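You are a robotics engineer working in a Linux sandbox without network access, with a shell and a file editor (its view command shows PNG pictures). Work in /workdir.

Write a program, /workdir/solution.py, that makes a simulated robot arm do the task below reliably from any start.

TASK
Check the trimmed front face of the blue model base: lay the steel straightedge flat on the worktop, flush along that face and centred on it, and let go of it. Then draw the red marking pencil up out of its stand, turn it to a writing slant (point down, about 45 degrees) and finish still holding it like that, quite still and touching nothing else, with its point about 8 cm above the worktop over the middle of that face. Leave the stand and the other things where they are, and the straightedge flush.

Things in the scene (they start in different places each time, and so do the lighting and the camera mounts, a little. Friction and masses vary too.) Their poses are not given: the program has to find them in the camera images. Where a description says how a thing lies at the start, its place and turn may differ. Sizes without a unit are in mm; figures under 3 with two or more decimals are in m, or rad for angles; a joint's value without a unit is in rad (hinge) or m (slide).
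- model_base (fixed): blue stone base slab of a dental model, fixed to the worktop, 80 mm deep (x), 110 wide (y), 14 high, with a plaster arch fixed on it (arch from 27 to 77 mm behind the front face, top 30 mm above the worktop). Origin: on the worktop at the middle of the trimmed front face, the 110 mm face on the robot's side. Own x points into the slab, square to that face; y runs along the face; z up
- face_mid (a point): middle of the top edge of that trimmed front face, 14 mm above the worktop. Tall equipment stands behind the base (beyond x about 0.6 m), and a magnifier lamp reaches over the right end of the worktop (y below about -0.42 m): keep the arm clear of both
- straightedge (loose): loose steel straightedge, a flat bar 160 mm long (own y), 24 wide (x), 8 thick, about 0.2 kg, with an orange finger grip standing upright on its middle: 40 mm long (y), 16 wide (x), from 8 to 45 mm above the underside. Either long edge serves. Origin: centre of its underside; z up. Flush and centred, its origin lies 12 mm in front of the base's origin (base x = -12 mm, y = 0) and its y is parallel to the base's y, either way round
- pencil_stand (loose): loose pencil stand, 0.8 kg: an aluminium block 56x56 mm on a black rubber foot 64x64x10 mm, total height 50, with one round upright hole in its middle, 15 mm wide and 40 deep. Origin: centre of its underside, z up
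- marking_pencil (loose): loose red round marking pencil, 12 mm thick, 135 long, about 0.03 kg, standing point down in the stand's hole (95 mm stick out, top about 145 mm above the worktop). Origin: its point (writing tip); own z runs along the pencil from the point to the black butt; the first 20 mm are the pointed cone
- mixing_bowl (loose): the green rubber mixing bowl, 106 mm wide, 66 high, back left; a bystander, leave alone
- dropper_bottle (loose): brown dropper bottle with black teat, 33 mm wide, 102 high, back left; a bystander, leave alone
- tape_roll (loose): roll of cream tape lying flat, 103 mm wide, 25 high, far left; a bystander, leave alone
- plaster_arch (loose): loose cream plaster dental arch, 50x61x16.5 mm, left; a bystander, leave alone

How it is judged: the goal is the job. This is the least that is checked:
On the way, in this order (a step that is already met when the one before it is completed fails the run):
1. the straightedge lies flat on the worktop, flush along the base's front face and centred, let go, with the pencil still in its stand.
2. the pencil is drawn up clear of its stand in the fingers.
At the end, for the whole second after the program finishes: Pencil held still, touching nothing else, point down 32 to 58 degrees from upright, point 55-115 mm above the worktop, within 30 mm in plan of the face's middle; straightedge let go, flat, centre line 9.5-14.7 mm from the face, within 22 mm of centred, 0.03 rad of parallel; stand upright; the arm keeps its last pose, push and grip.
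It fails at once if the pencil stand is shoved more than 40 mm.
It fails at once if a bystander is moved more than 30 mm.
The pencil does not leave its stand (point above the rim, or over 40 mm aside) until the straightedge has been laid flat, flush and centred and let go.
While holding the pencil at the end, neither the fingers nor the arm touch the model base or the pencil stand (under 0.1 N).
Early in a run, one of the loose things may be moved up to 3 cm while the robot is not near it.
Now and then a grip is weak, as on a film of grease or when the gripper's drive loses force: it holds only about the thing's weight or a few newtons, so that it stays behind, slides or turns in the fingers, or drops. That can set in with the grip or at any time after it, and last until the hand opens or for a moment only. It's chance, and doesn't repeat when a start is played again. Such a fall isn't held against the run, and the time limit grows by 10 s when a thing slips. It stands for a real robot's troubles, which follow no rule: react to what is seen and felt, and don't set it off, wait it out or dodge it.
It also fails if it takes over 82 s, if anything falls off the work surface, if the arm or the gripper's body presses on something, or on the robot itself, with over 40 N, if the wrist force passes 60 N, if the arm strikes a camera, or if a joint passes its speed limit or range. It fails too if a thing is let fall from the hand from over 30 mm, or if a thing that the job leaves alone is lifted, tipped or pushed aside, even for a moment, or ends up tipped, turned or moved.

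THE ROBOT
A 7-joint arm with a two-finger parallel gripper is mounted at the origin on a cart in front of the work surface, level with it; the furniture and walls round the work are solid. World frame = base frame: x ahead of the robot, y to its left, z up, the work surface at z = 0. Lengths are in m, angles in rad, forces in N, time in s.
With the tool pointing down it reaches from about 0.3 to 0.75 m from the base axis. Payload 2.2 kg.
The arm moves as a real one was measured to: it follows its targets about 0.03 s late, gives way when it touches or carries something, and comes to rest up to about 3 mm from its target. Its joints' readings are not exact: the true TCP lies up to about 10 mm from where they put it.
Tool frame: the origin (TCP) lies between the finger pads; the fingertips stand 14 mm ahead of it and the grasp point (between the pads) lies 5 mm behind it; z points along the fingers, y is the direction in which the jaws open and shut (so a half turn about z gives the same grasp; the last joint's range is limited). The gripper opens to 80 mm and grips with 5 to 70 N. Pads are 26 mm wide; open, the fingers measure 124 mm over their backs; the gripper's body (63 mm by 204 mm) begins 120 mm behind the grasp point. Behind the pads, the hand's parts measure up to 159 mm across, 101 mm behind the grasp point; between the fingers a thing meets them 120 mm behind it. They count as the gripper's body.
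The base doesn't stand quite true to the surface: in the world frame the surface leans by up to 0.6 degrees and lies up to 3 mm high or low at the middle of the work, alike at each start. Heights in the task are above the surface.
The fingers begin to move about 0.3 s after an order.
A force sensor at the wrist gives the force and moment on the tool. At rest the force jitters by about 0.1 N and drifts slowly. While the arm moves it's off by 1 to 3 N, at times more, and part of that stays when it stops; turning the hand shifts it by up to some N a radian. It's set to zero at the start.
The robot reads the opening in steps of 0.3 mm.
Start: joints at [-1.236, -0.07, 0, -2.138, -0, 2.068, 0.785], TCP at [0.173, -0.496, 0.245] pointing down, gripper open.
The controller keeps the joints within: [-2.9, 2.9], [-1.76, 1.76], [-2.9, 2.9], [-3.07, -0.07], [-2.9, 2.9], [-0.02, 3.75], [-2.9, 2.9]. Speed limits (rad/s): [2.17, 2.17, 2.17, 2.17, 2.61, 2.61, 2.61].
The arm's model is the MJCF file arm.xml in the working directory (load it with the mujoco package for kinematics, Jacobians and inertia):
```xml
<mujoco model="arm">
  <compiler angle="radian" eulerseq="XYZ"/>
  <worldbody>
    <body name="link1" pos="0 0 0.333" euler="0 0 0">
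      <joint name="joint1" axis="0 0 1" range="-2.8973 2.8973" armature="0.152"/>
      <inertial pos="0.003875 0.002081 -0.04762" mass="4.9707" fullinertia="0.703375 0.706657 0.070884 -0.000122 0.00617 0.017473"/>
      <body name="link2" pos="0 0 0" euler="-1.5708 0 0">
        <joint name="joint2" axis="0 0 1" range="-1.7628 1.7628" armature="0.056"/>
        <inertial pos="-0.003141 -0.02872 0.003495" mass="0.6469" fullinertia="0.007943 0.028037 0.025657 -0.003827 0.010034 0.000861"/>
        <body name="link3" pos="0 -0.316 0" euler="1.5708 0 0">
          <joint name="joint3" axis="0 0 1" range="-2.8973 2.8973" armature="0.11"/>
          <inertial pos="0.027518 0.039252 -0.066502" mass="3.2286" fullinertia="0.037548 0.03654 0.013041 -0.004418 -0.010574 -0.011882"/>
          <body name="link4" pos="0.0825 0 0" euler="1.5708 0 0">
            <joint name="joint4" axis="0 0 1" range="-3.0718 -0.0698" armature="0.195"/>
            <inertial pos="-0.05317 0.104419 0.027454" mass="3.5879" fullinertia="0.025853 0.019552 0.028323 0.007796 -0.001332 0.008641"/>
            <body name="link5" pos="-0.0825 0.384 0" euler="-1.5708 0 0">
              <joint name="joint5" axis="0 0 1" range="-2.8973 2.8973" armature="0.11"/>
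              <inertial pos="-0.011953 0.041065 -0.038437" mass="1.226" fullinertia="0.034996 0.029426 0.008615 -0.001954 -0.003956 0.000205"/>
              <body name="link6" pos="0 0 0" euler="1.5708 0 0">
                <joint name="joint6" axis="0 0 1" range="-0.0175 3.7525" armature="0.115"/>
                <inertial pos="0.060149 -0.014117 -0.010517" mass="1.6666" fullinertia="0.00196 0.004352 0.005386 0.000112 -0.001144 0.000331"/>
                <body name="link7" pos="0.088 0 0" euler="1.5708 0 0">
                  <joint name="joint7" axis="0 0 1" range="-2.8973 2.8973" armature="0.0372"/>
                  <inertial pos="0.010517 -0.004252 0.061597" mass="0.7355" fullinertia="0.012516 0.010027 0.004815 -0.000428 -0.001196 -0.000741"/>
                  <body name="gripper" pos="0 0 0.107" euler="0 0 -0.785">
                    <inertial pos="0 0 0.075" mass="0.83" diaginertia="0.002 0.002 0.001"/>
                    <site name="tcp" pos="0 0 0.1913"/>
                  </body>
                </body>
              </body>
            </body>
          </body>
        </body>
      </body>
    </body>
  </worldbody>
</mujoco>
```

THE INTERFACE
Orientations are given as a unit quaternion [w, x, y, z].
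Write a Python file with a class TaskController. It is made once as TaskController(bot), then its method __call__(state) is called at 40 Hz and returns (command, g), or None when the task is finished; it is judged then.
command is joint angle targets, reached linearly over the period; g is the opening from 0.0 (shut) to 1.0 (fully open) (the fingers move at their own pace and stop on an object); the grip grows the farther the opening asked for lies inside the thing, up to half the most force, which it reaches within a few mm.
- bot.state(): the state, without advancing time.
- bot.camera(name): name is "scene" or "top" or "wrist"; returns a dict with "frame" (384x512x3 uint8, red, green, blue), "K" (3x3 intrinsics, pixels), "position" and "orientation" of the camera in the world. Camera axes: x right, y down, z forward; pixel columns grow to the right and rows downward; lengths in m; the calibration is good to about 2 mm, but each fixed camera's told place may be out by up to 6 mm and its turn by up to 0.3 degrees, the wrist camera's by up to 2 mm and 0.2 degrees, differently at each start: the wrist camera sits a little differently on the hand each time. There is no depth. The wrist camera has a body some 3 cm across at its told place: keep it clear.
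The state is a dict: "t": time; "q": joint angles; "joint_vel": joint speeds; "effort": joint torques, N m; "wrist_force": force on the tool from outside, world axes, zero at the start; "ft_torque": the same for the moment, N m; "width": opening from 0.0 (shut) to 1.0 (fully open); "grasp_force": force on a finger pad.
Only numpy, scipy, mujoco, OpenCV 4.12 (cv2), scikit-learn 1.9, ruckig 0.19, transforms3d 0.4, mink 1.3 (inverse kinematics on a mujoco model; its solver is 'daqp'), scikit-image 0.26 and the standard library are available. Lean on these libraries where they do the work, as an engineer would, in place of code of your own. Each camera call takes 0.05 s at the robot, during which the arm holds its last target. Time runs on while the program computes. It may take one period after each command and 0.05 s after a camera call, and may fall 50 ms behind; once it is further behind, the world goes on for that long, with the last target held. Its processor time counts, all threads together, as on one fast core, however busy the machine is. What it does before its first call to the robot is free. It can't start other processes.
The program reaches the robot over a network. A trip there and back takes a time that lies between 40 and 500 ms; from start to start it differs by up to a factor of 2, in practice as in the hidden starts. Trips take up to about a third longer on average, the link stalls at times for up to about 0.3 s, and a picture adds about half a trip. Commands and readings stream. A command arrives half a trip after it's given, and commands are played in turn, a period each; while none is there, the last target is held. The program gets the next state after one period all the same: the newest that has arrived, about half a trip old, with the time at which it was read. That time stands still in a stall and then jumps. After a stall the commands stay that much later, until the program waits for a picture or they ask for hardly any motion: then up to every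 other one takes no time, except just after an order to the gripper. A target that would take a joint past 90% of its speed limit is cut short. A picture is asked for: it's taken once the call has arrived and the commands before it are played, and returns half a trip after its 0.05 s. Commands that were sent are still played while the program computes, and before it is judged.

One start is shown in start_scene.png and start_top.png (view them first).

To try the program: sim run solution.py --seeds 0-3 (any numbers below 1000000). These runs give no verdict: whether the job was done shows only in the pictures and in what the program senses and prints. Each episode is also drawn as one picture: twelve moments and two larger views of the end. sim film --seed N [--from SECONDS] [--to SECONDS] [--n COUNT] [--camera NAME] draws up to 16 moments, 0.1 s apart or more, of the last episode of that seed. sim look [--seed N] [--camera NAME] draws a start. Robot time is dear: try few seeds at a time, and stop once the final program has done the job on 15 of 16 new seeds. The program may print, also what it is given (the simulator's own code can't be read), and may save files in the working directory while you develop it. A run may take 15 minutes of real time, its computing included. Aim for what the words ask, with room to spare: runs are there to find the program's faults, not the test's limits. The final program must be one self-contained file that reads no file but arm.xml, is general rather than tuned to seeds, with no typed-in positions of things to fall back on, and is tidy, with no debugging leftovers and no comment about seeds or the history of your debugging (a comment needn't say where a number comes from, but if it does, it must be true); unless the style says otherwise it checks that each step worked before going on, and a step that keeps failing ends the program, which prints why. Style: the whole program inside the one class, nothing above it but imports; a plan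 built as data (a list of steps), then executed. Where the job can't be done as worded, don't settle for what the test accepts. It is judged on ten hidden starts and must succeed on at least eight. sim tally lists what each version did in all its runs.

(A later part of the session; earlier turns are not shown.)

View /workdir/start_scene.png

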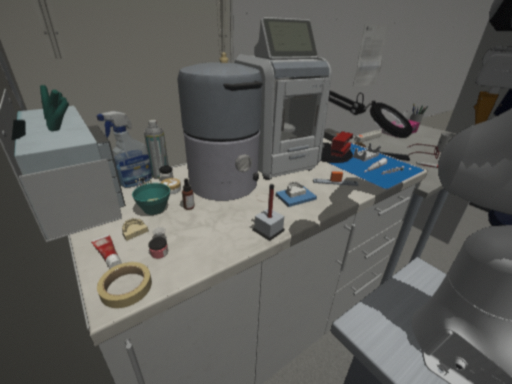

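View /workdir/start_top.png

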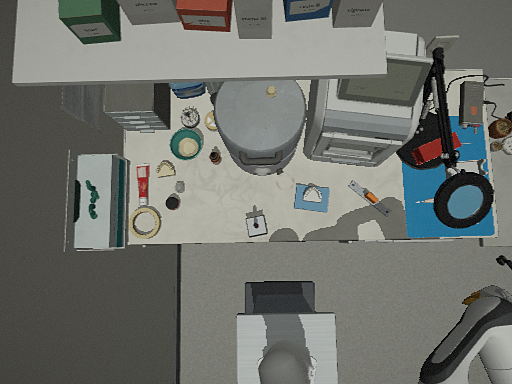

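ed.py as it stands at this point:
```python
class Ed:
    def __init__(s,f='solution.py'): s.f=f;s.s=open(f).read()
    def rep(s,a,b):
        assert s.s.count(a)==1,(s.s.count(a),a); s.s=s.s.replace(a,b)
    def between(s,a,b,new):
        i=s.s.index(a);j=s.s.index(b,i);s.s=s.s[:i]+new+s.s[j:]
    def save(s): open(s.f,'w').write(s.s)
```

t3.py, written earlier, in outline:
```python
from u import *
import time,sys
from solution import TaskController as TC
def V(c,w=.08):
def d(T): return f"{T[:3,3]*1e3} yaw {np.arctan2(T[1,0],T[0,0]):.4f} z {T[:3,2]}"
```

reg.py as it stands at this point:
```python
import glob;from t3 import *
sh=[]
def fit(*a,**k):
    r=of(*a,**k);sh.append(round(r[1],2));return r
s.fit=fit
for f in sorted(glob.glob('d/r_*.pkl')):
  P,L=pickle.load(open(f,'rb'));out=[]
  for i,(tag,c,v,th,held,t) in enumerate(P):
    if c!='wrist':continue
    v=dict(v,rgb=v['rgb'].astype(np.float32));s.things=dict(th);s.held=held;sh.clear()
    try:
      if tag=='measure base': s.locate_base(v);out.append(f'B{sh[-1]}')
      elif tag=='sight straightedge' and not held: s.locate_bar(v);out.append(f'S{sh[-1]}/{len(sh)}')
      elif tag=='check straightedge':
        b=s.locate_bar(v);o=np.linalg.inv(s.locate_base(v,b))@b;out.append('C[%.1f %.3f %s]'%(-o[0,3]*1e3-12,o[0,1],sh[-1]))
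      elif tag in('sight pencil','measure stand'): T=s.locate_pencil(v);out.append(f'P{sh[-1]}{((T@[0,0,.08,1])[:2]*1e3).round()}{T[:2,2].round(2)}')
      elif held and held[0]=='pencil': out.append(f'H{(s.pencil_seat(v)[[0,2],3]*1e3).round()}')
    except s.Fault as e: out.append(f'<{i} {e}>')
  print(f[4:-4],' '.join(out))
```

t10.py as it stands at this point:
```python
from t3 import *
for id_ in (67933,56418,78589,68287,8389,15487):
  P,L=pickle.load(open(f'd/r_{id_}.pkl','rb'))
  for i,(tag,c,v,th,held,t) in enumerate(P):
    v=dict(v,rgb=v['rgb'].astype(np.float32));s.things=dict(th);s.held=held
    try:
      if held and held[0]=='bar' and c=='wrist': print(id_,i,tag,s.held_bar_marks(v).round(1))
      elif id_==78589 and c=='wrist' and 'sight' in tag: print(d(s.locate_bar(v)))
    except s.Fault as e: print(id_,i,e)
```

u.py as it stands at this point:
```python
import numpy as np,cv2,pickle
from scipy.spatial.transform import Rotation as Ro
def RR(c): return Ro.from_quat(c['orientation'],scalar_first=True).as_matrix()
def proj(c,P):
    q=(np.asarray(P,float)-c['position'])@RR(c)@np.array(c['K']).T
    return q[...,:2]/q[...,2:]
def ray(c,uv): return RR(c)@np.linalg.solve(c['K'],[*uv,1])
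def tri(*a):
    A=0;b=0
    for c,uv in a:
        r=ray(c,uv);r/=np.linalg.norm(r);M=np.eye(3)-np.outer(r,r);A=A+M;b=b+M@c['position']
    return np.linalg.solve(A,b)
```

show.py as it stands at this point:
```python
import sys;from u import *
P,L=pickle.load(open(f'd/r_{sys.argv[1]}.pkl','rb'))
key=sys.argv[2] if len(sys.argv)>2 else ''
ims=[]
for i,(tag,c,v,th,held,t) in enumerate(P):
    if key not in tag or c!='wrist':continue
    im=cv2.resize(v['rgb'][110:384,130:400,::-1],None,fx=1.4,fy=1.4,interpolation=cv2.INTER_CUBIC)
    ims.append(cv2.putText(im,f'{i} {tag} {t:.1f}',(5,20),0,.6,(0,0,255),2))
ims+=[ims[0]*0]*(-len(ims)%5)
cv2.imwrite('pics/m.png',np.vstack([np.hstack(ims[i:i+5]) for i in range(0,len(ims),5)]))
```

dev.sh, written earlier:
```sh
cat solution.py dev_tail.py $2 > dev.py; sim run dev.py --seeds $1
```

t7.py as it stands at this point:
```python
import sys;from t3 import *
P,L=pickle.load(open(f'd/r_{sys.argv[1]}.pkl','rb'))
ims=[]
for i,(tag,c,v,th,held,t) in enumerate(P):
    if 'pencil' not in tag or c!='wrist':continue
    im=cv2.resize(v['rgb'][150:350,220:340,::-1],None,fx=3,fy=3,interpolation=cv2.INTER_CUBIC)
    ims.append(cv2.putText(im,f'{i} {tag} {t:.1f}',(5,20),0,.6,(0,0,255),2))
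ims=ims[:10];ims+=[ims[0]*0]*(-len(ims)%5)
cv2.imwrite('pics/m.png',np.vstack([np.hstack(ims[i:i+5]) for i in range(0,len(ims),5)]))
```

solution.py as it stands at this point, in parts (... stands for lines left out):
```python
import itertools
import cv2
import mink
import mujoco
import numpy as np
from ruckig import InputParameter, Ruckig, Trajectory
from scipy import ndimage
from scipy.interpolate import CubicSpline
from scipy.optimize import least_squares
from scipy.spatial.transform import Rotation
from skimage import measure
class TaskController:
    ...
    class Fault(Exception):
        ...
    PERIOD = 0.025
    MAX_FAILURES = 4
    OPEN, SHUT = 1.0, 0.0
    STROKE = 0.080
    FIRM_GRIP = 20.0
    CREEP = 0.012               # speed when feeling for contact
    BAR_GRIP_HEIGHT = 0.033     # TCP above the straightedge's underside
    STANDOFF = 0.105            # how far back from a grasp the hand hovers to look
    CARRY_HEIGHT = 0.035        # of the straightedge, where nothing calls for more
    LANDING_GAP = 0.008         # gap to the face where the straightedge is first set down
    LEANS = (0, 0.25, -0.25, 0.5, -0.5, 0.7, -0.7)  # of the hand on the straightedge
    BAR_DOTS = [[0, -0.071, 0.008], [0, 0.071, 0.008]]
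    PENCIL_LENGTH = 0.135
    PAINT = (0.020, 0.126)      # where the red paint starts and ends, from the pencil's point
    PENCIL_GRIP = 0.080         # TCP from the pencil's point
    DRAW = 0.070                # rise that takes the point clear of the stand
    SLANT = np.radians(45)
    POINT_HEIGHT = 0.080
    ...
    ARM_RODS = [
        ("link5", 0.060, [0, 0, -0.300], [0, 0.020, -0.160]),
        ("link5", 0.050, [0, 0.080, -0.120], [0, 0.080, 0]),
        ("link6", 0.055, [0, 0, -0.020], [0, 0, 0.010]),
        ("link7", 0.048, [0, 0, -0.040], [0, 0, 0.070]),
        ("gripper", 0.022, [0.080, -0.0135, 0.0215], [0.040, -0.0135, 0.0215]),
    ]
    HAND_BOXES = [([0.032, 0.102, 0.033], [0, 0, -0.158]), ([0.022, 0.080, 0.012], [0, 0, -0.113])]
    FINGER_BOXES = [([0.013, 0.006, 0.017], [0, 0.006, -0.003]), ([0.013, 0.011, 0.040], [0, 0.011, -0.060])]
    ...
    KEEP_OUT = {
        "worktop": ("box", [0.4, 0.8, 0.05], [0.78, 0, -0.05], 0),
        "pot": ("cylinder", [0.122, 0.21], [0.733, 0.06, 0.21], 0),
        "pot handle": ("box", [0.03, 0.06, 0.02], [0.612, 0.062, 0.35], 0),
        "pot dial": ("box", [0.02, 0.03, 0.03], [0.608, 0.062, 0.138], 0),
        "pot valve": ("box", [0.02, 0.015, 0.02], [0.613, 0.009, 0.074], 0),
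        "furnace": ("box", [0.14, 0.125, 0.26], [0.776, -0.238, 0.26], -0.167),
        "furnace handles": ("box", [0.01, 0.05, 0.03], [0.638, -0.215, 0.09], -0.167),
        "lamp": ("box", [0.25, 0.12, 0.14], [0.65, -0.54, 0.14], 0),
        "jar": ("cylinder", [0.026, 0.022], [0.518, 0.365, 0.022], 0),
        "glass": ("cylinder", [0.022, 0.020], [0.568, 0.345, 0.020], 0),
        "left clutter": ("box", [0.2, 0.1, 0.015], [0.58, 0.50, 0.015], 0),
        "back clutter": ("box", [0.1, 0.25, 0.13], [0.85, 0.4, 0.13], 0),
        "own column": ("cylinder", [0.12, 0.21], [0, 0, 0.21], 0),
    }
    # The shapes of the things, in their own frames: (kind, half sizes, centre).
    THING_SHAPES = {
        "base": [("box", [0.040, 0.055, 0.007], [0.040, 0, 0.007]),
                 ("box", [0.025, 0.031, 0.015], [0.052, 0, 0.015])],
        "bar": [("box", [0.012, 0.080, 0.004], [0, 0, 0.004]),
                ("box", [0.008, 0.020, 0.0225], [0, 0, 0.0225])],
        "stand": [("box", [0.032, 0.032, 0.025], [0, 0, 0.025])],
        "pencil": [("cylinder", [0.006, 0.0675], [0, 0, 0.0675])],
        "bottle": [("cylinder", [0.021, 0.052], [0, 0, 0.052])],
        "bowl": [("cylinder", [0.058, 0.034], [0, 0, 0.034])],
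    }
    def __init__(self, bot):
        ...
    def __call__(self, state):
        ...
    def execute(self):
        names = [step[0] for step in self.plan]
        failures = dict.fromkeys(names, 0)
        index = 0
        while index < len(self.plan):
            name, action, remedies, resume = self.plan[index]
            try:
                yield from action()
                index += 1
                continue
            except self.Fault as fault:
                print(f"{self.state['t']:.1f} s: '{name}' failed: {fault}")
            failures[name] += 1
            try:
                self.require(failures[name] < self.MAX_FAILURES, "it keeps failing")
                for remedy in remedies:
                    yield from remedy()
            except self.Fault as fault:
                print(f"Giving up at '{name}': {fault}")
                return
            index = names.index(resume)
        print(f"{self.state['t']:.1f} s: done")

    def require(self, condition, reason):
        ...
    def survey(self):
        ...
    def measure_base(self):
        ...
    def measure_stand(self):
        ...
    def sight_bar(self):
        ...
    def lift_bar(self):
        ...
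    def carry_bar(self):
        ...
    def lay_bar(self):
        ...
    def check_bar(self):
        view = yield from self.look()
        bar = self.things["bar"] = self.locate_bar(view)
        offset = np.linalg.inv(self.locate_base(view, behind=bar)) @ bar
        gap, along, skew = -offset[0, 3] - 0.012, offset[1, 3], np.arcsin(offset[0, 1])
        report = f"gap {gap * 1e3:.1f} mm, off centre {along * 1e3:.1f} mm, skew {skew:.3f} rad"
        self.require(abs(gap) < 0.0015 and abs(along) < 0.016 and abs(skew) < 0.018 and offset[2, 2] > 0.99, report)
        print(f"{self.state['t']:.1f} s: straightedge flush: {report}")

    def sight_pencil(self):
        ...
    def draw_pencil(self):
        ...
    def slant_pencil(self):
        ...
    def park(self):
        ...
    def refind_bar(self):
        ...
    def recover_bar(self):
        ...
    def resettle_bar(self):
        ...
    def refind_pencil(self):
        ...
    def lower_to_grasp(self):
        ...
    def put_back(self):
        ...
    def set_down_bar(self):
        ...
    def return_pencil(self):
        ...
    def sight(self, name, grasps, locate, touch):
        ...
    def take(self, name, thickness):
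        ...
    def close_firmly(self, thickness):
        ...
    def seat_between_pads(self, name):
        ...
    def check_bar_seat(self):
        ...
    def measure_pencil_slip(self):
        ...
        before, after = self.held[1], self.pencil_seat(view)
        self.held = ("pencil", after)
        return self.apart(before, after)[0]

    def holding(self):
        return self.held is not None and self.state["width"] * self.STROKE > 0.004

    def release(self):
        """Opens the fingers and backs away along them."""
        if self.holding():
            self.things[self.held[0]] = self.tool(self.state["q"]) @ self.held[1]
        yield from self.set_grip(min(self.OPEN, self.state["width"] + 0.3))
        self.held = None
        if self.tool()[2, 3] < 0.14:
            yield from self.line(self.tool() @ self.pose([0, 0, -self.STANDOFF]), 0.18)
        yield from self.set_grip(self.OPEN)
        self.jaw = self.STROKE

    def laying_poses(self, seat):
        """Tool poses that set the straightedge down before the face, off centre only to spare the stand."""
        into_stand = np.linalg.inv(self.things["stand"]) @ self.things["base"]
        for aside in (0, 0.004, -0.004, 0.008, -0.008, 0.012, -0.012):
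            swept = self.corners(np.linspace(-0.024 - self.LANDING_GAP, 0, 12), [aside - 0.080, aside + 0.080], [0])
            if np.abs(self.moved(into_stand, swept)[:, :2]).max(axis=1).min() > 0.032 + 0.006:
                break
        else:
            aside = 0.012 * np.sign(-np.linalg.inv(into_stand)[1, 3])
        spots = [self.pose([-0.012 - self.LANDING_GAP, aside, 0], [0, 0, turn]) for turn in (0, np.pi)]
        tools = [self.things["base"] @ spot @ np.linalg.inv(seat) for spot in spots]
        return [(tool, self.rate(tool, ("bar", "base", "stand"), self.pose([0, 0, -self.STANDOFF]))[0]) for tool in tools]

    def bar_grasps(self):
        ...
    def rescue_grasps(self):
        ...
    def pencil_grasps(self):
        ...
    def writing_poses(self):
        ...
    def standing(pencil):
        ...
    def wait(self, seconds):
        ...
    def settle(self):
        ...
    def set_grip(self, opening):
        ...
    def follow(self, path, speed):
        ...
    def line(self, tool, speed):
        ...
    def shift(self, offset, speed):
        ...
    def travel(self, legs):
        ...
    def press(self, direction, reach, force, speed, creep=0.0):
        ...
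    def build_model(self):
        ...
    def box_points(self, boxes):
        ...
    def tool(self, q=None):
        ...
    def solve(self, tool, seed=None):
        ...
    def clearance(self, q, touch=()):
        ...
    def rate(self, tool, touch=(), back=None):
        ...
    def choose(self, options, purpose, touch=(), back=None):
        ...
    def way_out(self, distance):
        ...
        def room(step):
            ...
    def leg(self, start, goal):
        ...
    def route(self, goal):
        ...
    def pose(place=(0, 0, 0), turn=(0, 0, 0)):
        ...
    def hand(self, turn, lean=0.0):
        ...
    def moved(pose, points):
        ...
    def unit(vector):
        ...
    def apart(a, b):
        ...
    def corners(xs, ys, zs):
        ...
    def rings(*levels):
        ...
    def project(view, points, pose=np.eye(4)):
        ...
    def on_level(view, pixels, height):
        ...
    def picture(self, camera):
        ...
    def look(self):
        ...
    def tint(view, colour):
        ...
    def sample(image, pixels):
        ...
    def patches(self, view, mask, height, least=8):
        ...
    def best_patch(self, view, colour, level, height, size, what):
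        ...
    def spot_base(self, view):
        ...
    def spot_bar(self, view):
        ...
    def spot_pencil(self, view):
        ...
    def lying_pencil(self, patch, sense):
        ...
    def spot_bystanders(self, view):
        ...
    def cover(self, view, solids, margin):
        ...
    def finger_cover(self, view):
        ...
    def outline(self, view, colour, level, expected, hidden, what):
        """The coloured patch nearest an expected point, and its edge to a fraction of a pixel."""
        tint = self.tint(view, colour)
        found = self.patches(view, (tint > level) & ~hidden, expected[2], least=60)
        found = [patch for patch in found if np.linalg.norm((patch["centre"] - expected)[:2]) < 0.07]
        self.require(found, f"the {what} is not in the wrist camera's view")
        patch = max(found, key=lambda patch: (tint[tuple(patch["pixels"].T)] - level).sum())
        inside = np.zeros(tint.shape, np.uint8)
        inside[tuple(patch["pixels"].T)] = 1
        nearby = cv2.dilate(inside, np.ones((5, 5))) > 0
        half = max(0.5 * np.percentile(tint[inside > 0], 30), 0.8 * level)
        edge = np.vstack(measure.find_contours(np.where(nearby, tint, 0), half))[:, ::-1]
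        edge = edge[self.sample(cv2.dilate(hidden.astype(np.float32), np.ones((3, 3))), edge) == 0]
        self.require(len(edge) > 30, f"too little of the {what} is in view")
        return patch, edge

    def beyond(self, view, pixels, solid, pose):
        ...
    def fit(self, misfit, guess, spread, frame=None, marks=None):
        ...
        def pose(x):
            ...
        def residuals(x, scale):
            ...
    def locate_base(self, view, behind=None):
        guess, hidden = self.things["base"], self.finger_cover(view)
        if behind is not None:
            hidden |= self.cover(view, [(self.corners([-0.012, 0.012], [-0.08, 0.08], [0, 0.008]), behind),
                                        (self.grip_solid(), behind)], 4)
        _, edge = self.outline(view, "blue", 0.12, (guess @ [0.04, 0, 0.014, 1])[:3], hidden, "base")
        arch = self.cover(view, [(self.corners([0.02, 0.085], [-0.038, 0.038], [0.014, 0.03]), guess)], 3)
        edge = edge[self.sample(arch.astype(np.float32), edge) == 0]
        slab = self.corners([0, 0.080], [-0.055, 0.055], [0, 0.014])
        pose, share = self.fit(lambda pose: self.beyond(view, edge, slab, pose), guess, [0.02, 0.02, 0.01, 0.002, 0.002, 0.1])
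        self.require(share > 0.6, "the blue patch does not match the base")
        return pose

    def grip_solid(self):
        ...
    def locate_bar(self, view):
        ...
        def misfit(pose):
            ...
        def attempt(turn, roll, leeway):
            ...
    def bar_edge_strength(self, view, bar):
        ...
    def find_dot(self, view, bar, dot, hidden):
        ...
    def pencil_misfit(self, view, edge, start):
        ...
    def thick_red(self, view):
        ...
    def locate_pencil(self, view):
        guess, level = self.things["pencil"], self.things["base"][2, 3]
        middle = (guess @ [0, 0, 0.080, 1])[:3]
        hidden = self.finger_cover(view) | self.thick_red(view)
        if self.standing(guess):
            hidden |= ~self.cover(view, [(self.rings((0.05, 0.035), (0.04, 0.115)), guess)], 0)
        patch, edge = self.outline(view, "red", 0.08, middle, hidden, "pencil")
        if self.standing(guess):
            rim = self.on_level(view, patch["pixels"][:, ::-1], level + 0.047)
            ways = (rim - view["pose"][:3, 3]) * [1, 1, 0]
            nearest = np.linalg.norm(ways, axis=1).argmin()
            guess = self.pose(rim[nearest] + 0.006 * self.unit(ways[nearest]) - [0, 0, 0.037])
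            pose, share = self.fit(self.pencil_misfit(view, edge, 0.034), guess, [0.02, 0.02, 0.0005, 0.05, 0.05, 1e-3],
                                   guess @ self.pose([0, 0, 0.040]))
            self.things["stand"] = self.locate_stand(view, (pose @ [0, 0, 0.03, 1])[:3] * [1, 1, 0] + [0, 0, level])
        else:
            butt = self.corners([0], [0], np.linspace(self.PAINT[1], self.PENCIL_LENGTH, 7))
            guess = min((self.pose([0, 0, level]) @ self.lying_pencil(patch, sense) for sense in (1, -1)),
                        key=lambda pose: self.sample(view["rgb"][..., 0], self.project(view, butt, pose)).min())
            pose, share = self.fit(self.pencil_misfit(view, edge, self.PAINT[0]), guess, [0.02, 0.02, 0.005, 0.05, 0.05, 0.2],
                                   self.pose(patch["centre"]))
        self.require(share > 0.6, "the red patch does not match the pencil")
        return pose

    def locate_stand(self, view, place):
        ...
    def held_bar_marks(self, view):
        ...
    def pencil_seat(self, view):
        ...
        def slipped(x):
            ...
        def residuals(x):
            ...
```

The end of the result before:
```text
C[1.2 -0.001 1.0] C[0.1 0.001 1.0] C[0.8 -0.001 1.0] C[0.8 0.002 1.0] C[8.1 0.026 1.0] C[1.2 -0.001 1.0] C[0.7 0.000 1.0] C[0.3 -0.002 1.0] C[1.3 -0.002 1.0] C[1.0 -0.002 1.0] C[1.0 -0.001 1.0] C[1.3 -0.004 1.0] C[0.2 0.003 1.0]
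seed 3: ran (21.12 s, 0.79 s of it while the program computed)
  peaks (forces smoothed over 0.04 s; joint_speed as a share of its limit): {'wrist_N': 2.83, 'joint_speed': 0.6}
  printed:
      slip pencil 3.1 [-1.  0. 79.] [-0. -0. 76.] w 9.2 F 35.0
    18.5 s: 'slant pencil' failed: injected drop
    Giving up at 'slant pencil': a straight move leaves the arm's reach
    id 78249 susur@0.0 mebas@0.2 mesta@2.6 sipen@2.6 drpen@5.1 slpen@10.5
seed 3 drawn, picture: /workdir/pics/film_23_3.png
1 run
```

```bash
cd /workdir; python - <<'E'
from ed import Ed
e=Ed()
e.between('    def release','    def laying_poses','''    def release(self):
        """Opens the fingers and backs away along them, or just rises if the load has already fallen."""
        lost = self.held is not None and not self.holding()
        if self.holding():
            self.things[self.held[0]] = self.tool(self.state["q"]) @ self.held[1]
        yield from self.set_grip(min(self.OPEN, self.state["width"] + 0.3))
        self.held = None
        if lost:
            yield from self.shift([0, 0, max(0.03, 0.15 - self.tool()[2, 3])], 0.18)
        else:
            yield from self.line(self.tool() @ self.pose([0, 0, -self.STANDOFF]), 0.18)
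        yield from self.set_grip(self.OPEN)
        self.jaw = self.STROKE

''')
e.save()
E
python -c "
from t3 import *
import glob
ims=[]
for f in sorted(glob.glob('d/r_*.pkl')):
  P,L=pickle.load(open(f,'rb'))
  for p in [p for p in P if p[0].startswith('check')][:1]:
    v=dict(p[2],rgb=p[2]['rgb'].astype(np.float32));s.things=dict(p[3]);b=s.locate_bar(v);c=s.project(v,np.zeros(3),b).astype(int)
    im=cv2.resize(p[2]['rgb'][c[1]-25:c[1]+25,c[0]+20:c[0]+110,::-1],None,fx=7,fy=7,interpolation=cv2.INTER_NEAREST)
    B=s.locate_base(v,b);cam=(np.linalg.inv(B)@v['pose'])[:3,3]
    ims.append(cv2.putText(im,'%s gap %.1f camx %.0f'%(f[4:-4],-(np.linalg.inv(B)@b)[0,3]*1e3-12,cam[0]*1e3),(5,20),0,.7,(0,0,255),2))
ims+=[ims[0]*0]*(-len(ims)%3)
cv2.imwrite('pics/m.png',np.vstack([np.hstack(ims[i:i+3]) for i in range(0,len(ims),3)]))
" >/dev/null; sh dev.sh 3 inj_lie.py
```

View /workdir/pics/m.png

```text
seed 3: ran (38.63 s, 0.88 s of it while the program computed)
  peaks (forces smoothed over 0.04 s; joint_speed as a share of its limit): {'wrist_N': 13.23, 'joint_speed': 0.74}
  printed:
      slip pencil 3.1 [-1.  0. 79.] [-0.  0. 76.] w 9.2 F 35.0
    18.5 s: 'slant pencil' failed: injected drop
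      press [ 0. -0. -1.] True 9.9 F [-2.2  1.4  5.5]
      slip pencil 10.6 [75.  0. 21.] [77.  0. 11.] w 8.5 F 35.0
      slip pencil 0.4 [77.  0. 11.] [77.  0. 10.] w 8.5 F 35.0
    36.8 s: done
    id 78249 susur@0.0 mebas@0.2 mesta@2.6 sipen@2.6 drpen@5.1 slpen@10.5 sipen@23.8 drpen@25.9 slpen@32.8
    final [ 1.2175 -0.4391 78.7851] 45.318605691762336 q [-0.46  0.23  0.1  -2.16  0.75  1.91  1.53]
seed 3 drawn, picture: /workdir/pics/film_24_3.png
1 run
```

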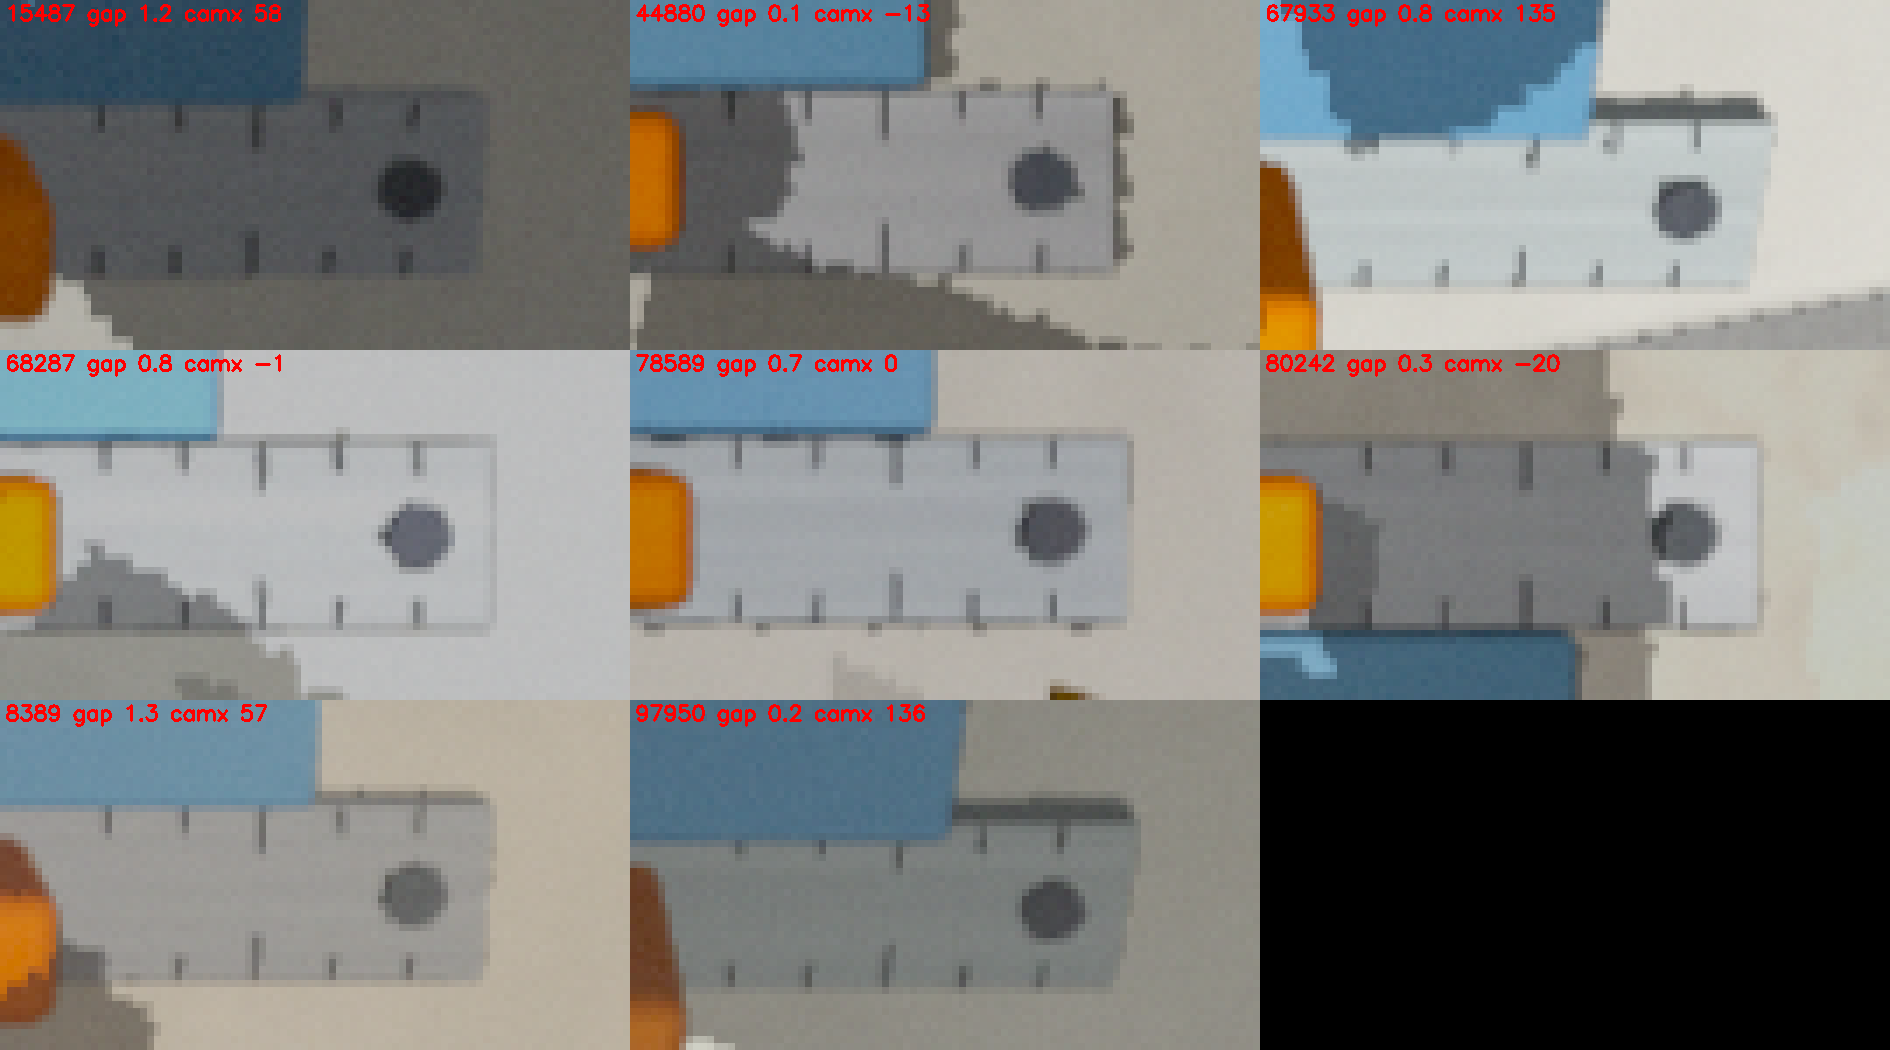

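```bash
cd /workdir; python - <<'E'
from ed import Ed
e=Ed()
e.between('        nearby = cv2.dilate(inside','        self.require(len(edge)','''        peak = cv2.dilate(tint * inside, np.ones((5, 5)))
        edge = np.vstack(measure.find_contours(np.where(peak > 0, tint / np.maximum(peak, level), 0), 0.5))[:, ::-1]
        ignored = cv2.dilate(hidden.astype(np.uint8), np.ones((3, 3))) | cv2.erode(inside, np.ones((7, 7)))
        edge = edge[self.sample(ignored.astype(np.float32), edge) == 0]
''')
e.rep('[0.02, 0.02, 0.005, 0.05, 0.05, 0.2]','[0.02, 0.02, 0.0005, 0.005, 0.005, 0.2]')
e.rep('abs(gap) < 0.0015','abs(gap) < 0.0017')
e.save()
E
python reg.py; python t10.py | grep -E "^(56418|8389)"; sh dev.sh 1 inj_tip.py
```

```text
15487 B1.0 S1.0/2 S1.0/2 C[1.1 -0.000 1.0] P1.0[ 544. -316.][ 0.05 -0.02] H[42. 59.] H[46. 63.] H[46. 63.]
44880 B1.0 S1.0/2 C[0.1 0.000 1.0] P1.0[ 534. -236.][-0.05 -0.02] P1.0[ 532. -233.][-0.04 -0.03] H[ 1. 76.] H[ 0. 75.]
56418 B0.99 S1.0/2 S1.0/2 S1.0/2 S1.0/2 S1.0/2 S1.0/2
67933 B0.98 S0.75/2 C[0.9 -0.002 1.0] P1.0[ 518. -345.][-0.03 -0.03] H[24. 73.] H[24. 73.]
68287 B0.82 P1.0[452. 139.][0.04 0.03] S1.0/2 S1.0/2 S1.0/2 C[0.7 0.002 1.0] P1.0[451. 139.][0.03 0.03] H[ 1. 74.] H[ 1. 74.]
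78249 B1.0 P1.0[ 523. -293.][0.01 0.04] H[-0. 76.] P0.96[ 430. -275.][-0.99 -0.14] H[77. 11.] H[77. 10.]
78589 B1.0 S1.0/2 S1.0/2 C[0.6 0.000 1.0] P0.86[ 547. -363.][-0.04 -0.03] H[42. 65.] H[41. 65.] H[41. 66.] P0.98[ 548. -367.][ 0.02 -0.1 ] H[39. 68.] H[39. 68.]
80242 B1.0 S1.0/2 C[0.2 -0.003 1.0] P0.97[536. 196.][ 0.05 -0.04] H[ 6. 74.] H[ 6. 74.]
8389 B0.85 S1.0/2 S1.0/2 C[1.3 -0.001 1.0] S1.0/2 C[1.1 -0.001 1.0] S1.0/2 C[1.0 -0.001 1.0] S1.0/2 C[1.4 -0.004 1.0]
97950 B0.95 S0.86/2 S0.8/2 C[0.3 0.006 1.0] P0.94[592. 207.][-0.04  0.  ] P0.95[592. 207.][-0.04 -0.  ] P1.0[592. 207.][-0.04 -0.  ] H[38. 91.] P0.96[599. 206.][ 0.06 -0.02] P0.97[597. 206.][ 0.07 -0.03] H[ 8. 81.] H[ 7. 82.] H[ 7. 82.]
56418 4 lift straightedge [219.3 155.9 230.2 392.4 230. ]
56418 6 lift straightedge [219.3 156.  230.2 392.4 229.8]
56418 8 lift straightedge [219.3 156.  230.2 392.5 229.8]
56418 10 lift straightedge [219.3 155.9 230.1 392.6 230. ]
56418 11 carry straightedge [219.4 155.8 230.3 392.5 230.1]
56418 13 lift straightedge [219.2 155.5 230.1 392.3 229.9]
8389 4 lift straightedge [219.6 386.6 230.1 154.5 230.7]
8389 5 carry straightedge [219.8 385.7 230.4 154.4 230.6]
8389 8 lift straightedge [219.6 386.5 230.5 154.5 230.6]
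8389 9 carry straightedge [219.8 386.5 230.5 154.6 230.6]
8389 12 lift straightedge [219.6 386.7 230.7 154.5 230.6]
8389 13 carry straightedge [219.8 386.7 230.4 154.5 230.5]
8389 16 lift straightedge [219.6 386.5 230.4 154.6 230.4]
8389 17 carry straightedge [219.8 386.6 230.5 154.5 230.4]
seed 1: stopped at 12.21 s: the arm or the gripper's body pressed on something with over 40 N (arm wrist1 on glove_dispenser_c0) (12.21 s, 0.52 s of it while the program computed)
  peaks (forces smoothed over 0.04 s; joint_speed as a share of its limit): {'wrist_N': 8.5, 'joint_speed': 0.57}
  printed:
      marks [219.7 388.6 230.5 153.3 230.8] F 35.0
      marks [219.8 388.5 230.6 153.3 230.8] F 35.0
seed 1 drawn, picture: /workdir/pics/film_25_1.png
1 run
```

```bash
cd /workdir; python - <<'E'
from t3 import *
import glob,re
src=open('solution.py').read()
for dot,ins in ((.071,0),(.070,0),(.070,.0004),(.070,.0006)):
  ns={};exec(src.replace('0.071',str(dot)).replace('[0, 0.080], [-0.055, 0.055], [0, 0.014]',f'[{ins},{.08-ins}],[{-.055+ins},{.055-ins}],[0,.014]'),ns);c=ns['TaskController'](None);g=[];dz=[]
  for f in sorted(glob.glob('d/r_*.pkl')):
    P,L=pickle.load(open(f,'rb'))
    for p in [p for p in P if p[0].startswith('check')][:1]:
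      v=dict(p[2],rgb=p[2]['rgb'].astype(np.float32));c.things=dict(p[3]);b=c.locate_bar(v);B=c.locate_base(v,b);g.append(-(np.linalg.inv(B)@b)[0,3]*1e3-12)
      v=dict(P[1][2],rgb=P[1][2]['rgb'].astype(np.float32));dz.append((b[2,3]-c.locate_base(v)[2,3])*1e3)
  print(dot,ins,'gap',np.round(g,1),'dz',np.round(dz,1))
o=pickle.load(open('d/p0.pkl','rb'));out=[]
B=s.corners([.37,.71],[.51,.66],[0,.27]);B2=s.corners([.76,.95],[.38,.56],[0,.2])
for n in('top','scene'):
  im=cv2.resize(o[n]['frame'][:300,:250,::-1],None,fx=3,fy=3)
  for b in (B,B2):
    p=((proj(o[n],b)+.5)*3).astype(int)
    for i in range(8):
      for k in(1,2,4):
        if not i&k: cv2.line(im,tuple(p[i]),tuple(p[i+k]),(0,0,255))
  out.append(im)
cv2.imwrite('pics/m.png',np.hstack(out))
E
```

View /workdir/pics/m.png

```text
0.071 0 gap [1.1 0.1 0.9 0.7 0.6 0.2 1.3 0.3] dz [-0.6 -1.   0.1 -2.3 -1.6 -1.1 -0.6  0.5]
0.07 0 gap [-0.1 -1.  -0.7 -0.3 -0.4 -1.   0.1 -1.2] dz [3.5 3.2 3.7 1.9 2.6 3.  3.5 4.1]
0.07 0.0004 gap [ 0.3 -0.7 -0.2 -0.1 -0.1 -0.6  0.5 -0.7] dz [ 1.3  0.8  1.4 -0.5  0.4  0.7  1.3  1.9]
0.07 0.0006 gap [ 0.5 -0.5  0.1  0.1  0.  -0.4  0.7 -0.4] dz [ 0.1 -0.4  0.2 -1.7 -0.8 -0.5  0.1  0.8]
```

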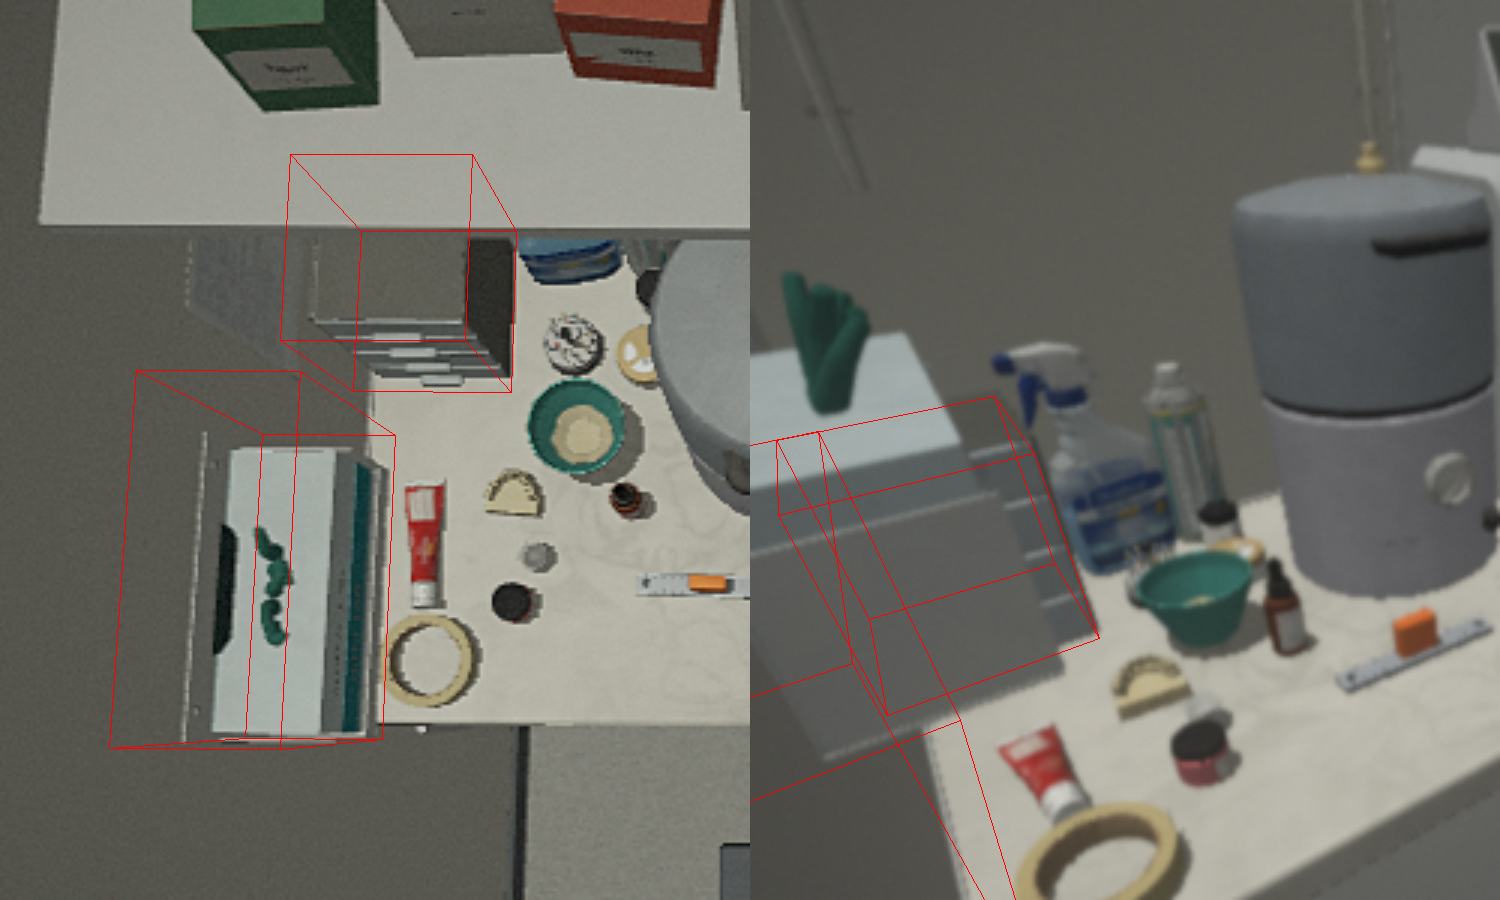

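```bash
cd /workdir; python - <<'E'
from u import *
np.set_printoptions(precision=3,suppress=True)
o=pickle.load(open('d/p0.pkl','rb'))
T=lambda u,v:(o['top'],(u/3-.5,v/3-.5)); S=lambda u,v:(o['scene'],((u-750)/3-.5,v/3-.5))
for n,a,b in [('top far',(338,448),(905,335)),('top near',(320,730),(962,440)),('bottom near',(378,738),(1062,672)),('glove',(275,625),(820,285))]:
  P=tri(T(*a),S(*b));print(n,P,proj(o['top'],P)*3,proj(o['scene'],P)*3+[750,0])
E
```

```text
top far [0.623 0.443 0.344] [338.993 446.918] [899.577 332.811]
top near [0.388 0.444 0.348] [321.99  728.972] [952.976 437.651]
bottom near [0.378 0.439 0.224] [377.663 736.763] [1058.138  670.533]
glove [0.471 0.467 0.402] [271.712 623.391] [822.223 284.26 ]
```

```bash
cd /workdir; python - <<'E'
from ed import Ed
e=Ed()
e.s=e.s.replace('0.071','0.070')
e.rep('''        slab = self.corners([0, 0.080], [-0.055, 0.055], [0, 0.014])
''','''        inset = 0.0005  # the slab's rounded edges make its outline a little smaller
        slab = self.corners([inset, 0.080 - inset], [inset - 0.055, 0.055 - inset], [0, 0.014])
''')
e.rep('''        "own column"''','''        "glove dispenser": ("box", [0.135, 0.06, 0.07], [0.505, 0.493, 0.285], 0),
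        "gloves": ("box", [0.07, 0.03, 0.03], [0.50, 0.48, 0.385], 0),
        "left wall": ("box", [0.8, 0.05, 0.6], [0.4, 0.57, 0.4], 0),
        "own column"''')
e.rep('abs(gap) < 0.0017','abs(gap) < 0.0015')
e.save()
E
cat > inj_tip.py <<'E'
_B2=TaskController
class TaskController(_B2):
    n=0
    def __init__(s,bot):
        super().__init__(bot);s.plan=[p for p in s.plan if 'pencil' not in p[0]]
    def carry_bar(s):
        s.n+=1
        if s.n==1:
            o=[(s.pose([.49,.13,.018],[0,0,a])@s.pose(turn=[0,r,0])@np.linalg.inv(s.held[1]),0) for a in np.arange(12)*np.pi/6 for r in(1.1,-1.1)]
            yield from s.travel(s.choose(o,'x')[1]);yield from s.wait(.3)
            yield from s.set_grip(1.);s.held=None;s.jaw=.08;yield from s.wait(.5);yield from s.shift([0,0,.08],.1)
            del s.things['bar'];yield from s.refind_bar()
            s.plan[5]=(*s.plan[5][:2],[],s.plan[5][3])
            raise s.Fault('injected drop')
        yield from super().carry_bar()
E
sed -i 's/name, action, remedies, resume = self.plan\[index\]/&/' solution.py; sed -i 's/            s.plan\[5\]=.*/            s.plan[5][2].clear()/' inj_tip.py
OMP_NUM_THREADS=1 OPENBLAS_NUM_THREADS=1 python mock.py 4; sh dev.sh 1 inj_tip.py
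```

```text
10/110 ok t61 cpu1.8 v0.70 a7 c20@15 lim0.35 5.8 s: 'sight straightedge' failed: there is no room to grasp the bar
22/122 ok t37 cpu1.3 v0.69 a5 c3@8 lim0.33 
34/134 ok t53 cpu1.4 v0.69 a6 c13@3 lim0.30 3.5 s: 'sight straightedge' failed: there is no room to grasp the bar
34/234 ok t37 cpu1.3 v0.64 a6 c4@6 lim0.30 
36/336 ok t51 cpu1.0 v0.69 a5 c21@9 lim0.33 3.2 s: 'sight straightedge' failed: there is no room to grasp the bar
160 160 time mean/max 37.70510969449289 61.133194111997874
seed 1: ran (65.89 s, 2.38 s of it while the program computed)
  peaks (forces smoothed over 0.04 s; joint_speed as a share of its limit): {'wrist_N': 15.38, 'joint_speed': 0.65}
  printed:
      marks [219.2 385.3 229.7 154.8 229.9] F 35.0
      marks [219.1 385.8 229.5 154.8 229.9] F 35.0
    19.9 s: 'carry straightedge' failed: injected drop
    21.5 s: 'sight straightedge' failed: there is no room to grasp the bar
      press [ 0.  0. -1.] True 15.1 F [-0.8  0.6 -0.2]
    35.9 s: 'sight straightedge' failed: there is no room to grasp the bar
      press [ 0.  0. -1.] True 20.6 F [-0.7  0.1  2.4]
      marks [219.7 385.9 229.9 154.7 230.8] F 35.0
      marks [219.7 386.1 230.2 154.7 230.8] F 35.0
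      marks [219.6 385.9 230.5 154.9 230.8] F 35.0
      press [-0. -0. -1.] True 32.4 F [-0.8  0.5  2.1]
      press [ 1.   0.3 -0. ] True 10.6 F [-2.7 -1.7  1.9]
    64.2 s: straightedge flush: gap 0.3 mm, off centre 1.3 mm, skew -0.002 rad
    64.2 s: done
    id 8389 susur@0.0 mebas@0.2 mesta@2.5 sistr@2.5 listr@5.5 castr@10.1 sistr@19.9 sistr@35.9 sistr@48.0 listr@49.1 castr@53.8 lastr@56.9 chstr@63.7
seed 1 drawn, picture: /workdir/pics/film_26_1.png
1 run
```

```bash
cd /workdir; python show.py 8389 str; python - <<'E'
from t3 import *
s.fit=of
P,L=pickle.load(open('d/r_8389.pkl','rb'))
for i,(tag,c,v,th,held,t) in enumerate(P):
    if tag=='sight straightedge' and c=='wrist':
        v=dict(v,rgb=v['rgb'].astype(np.float32));s.things=dict(th);print(i,t,d(s.locate_bar(v)),v['tool'][:3,2])
E
```

View /workdir/pics/m.png

```text
2 4.0917 [435.3274 192.3666   3.8829] yaw 0.0679 z [0.0135 0.0026 0.9999] [-0.0004  0.0021 -1.    ]
3 5.1667 [435.3992 192.492    4.2611] yaw 0.0680 z [0.0118 0.0009 0.9999] [-0.013  -0.0033 -0.9999]
7 21.4833 [483.364  124.298   12.5967] yaw 3.0070 z [-0.5044 -0.8634 -0.0056] [ 0.1149  0.2161 -0.9696]
8 23.5833 [484.8433 127.8213  12.6228] yaw -1.9236 z [-0.4574 -0.8623 -0.2173] [ 0.3226  0.5547 -0.767 ]
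9 37.6917 [433.3434 119.4939   4.0432] yaw 1.0862 z [0.0072 0.0075 0.9999] [ 0.0012 -0.0021 -1.    ]
10 48.725 [396.8438 139.576    3.6197] yaw 1.0875 z [0.0066 0.008  0.9999] [ 0.0013 -0.0002 -1.    ]
```

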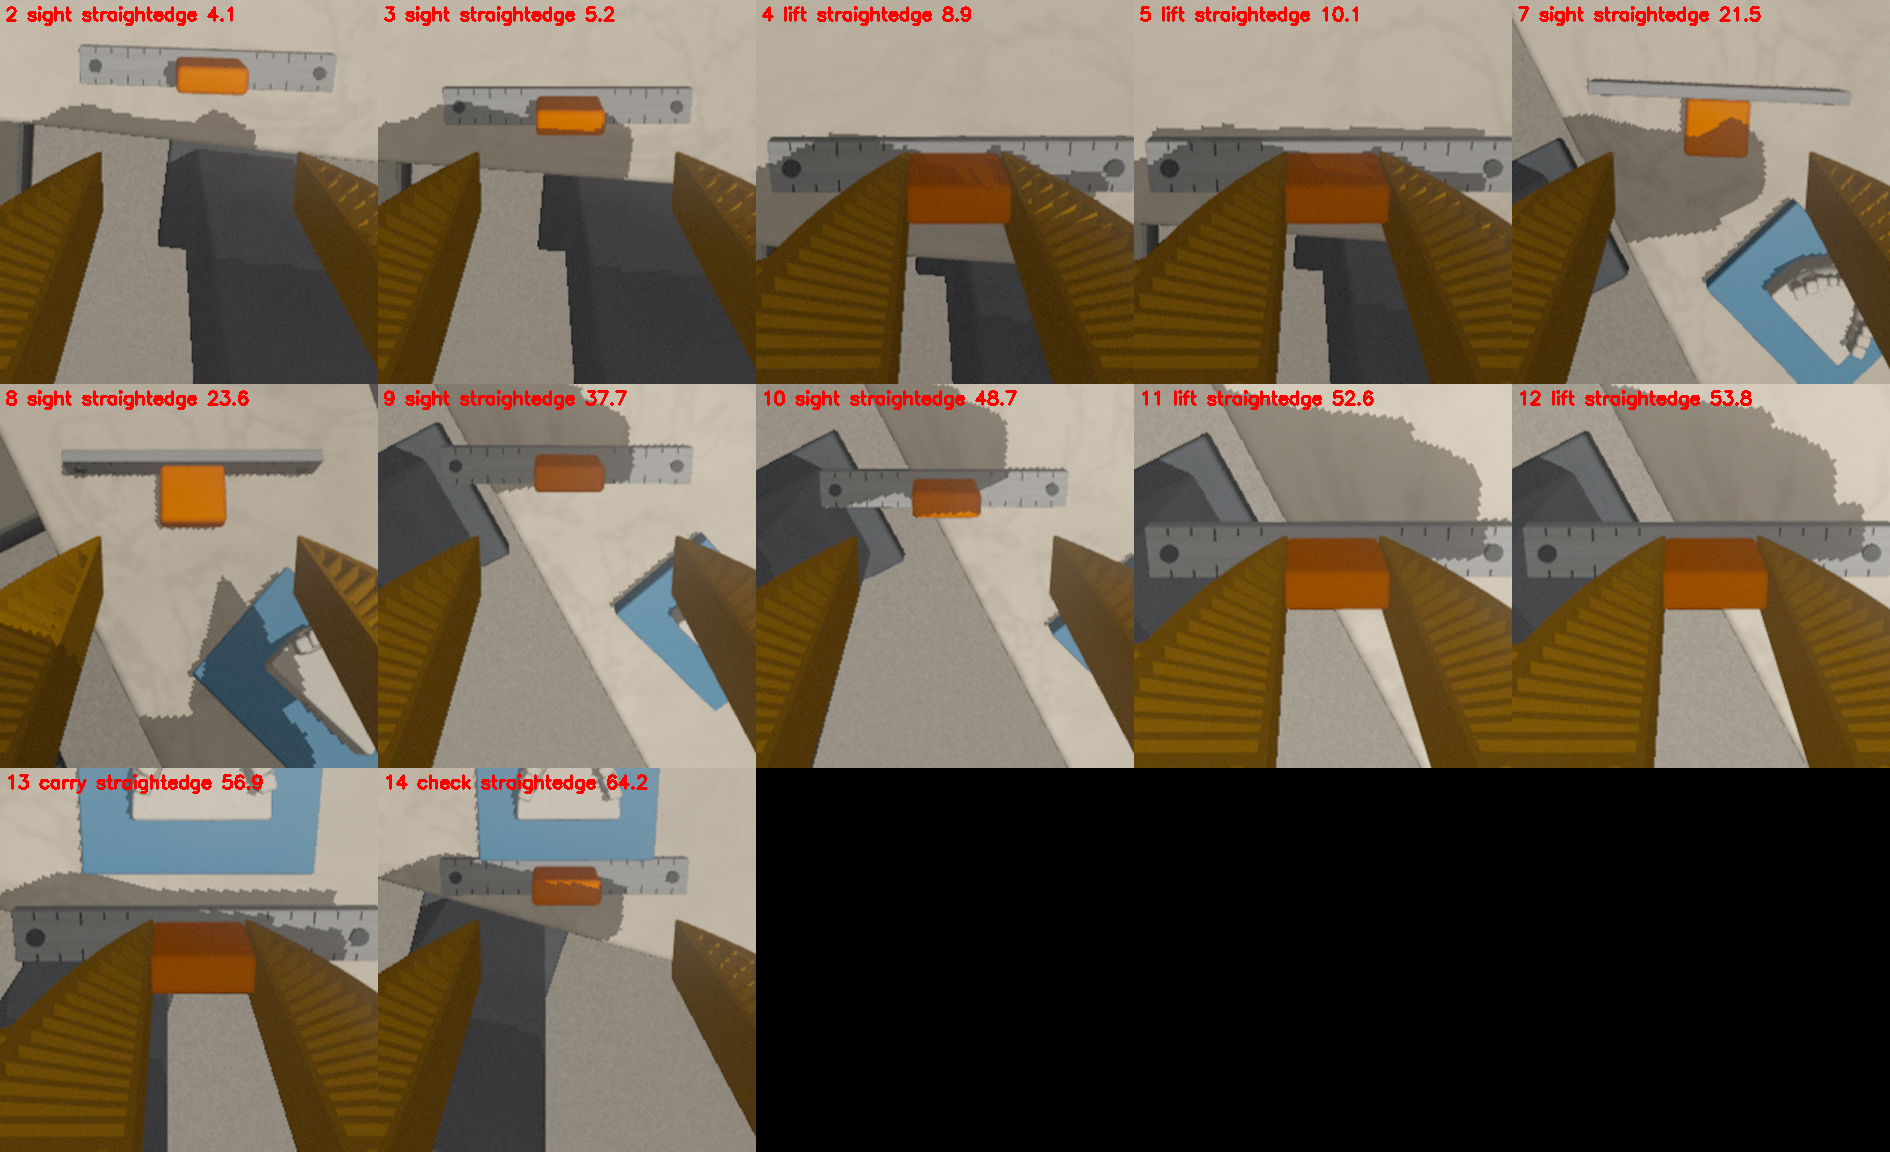

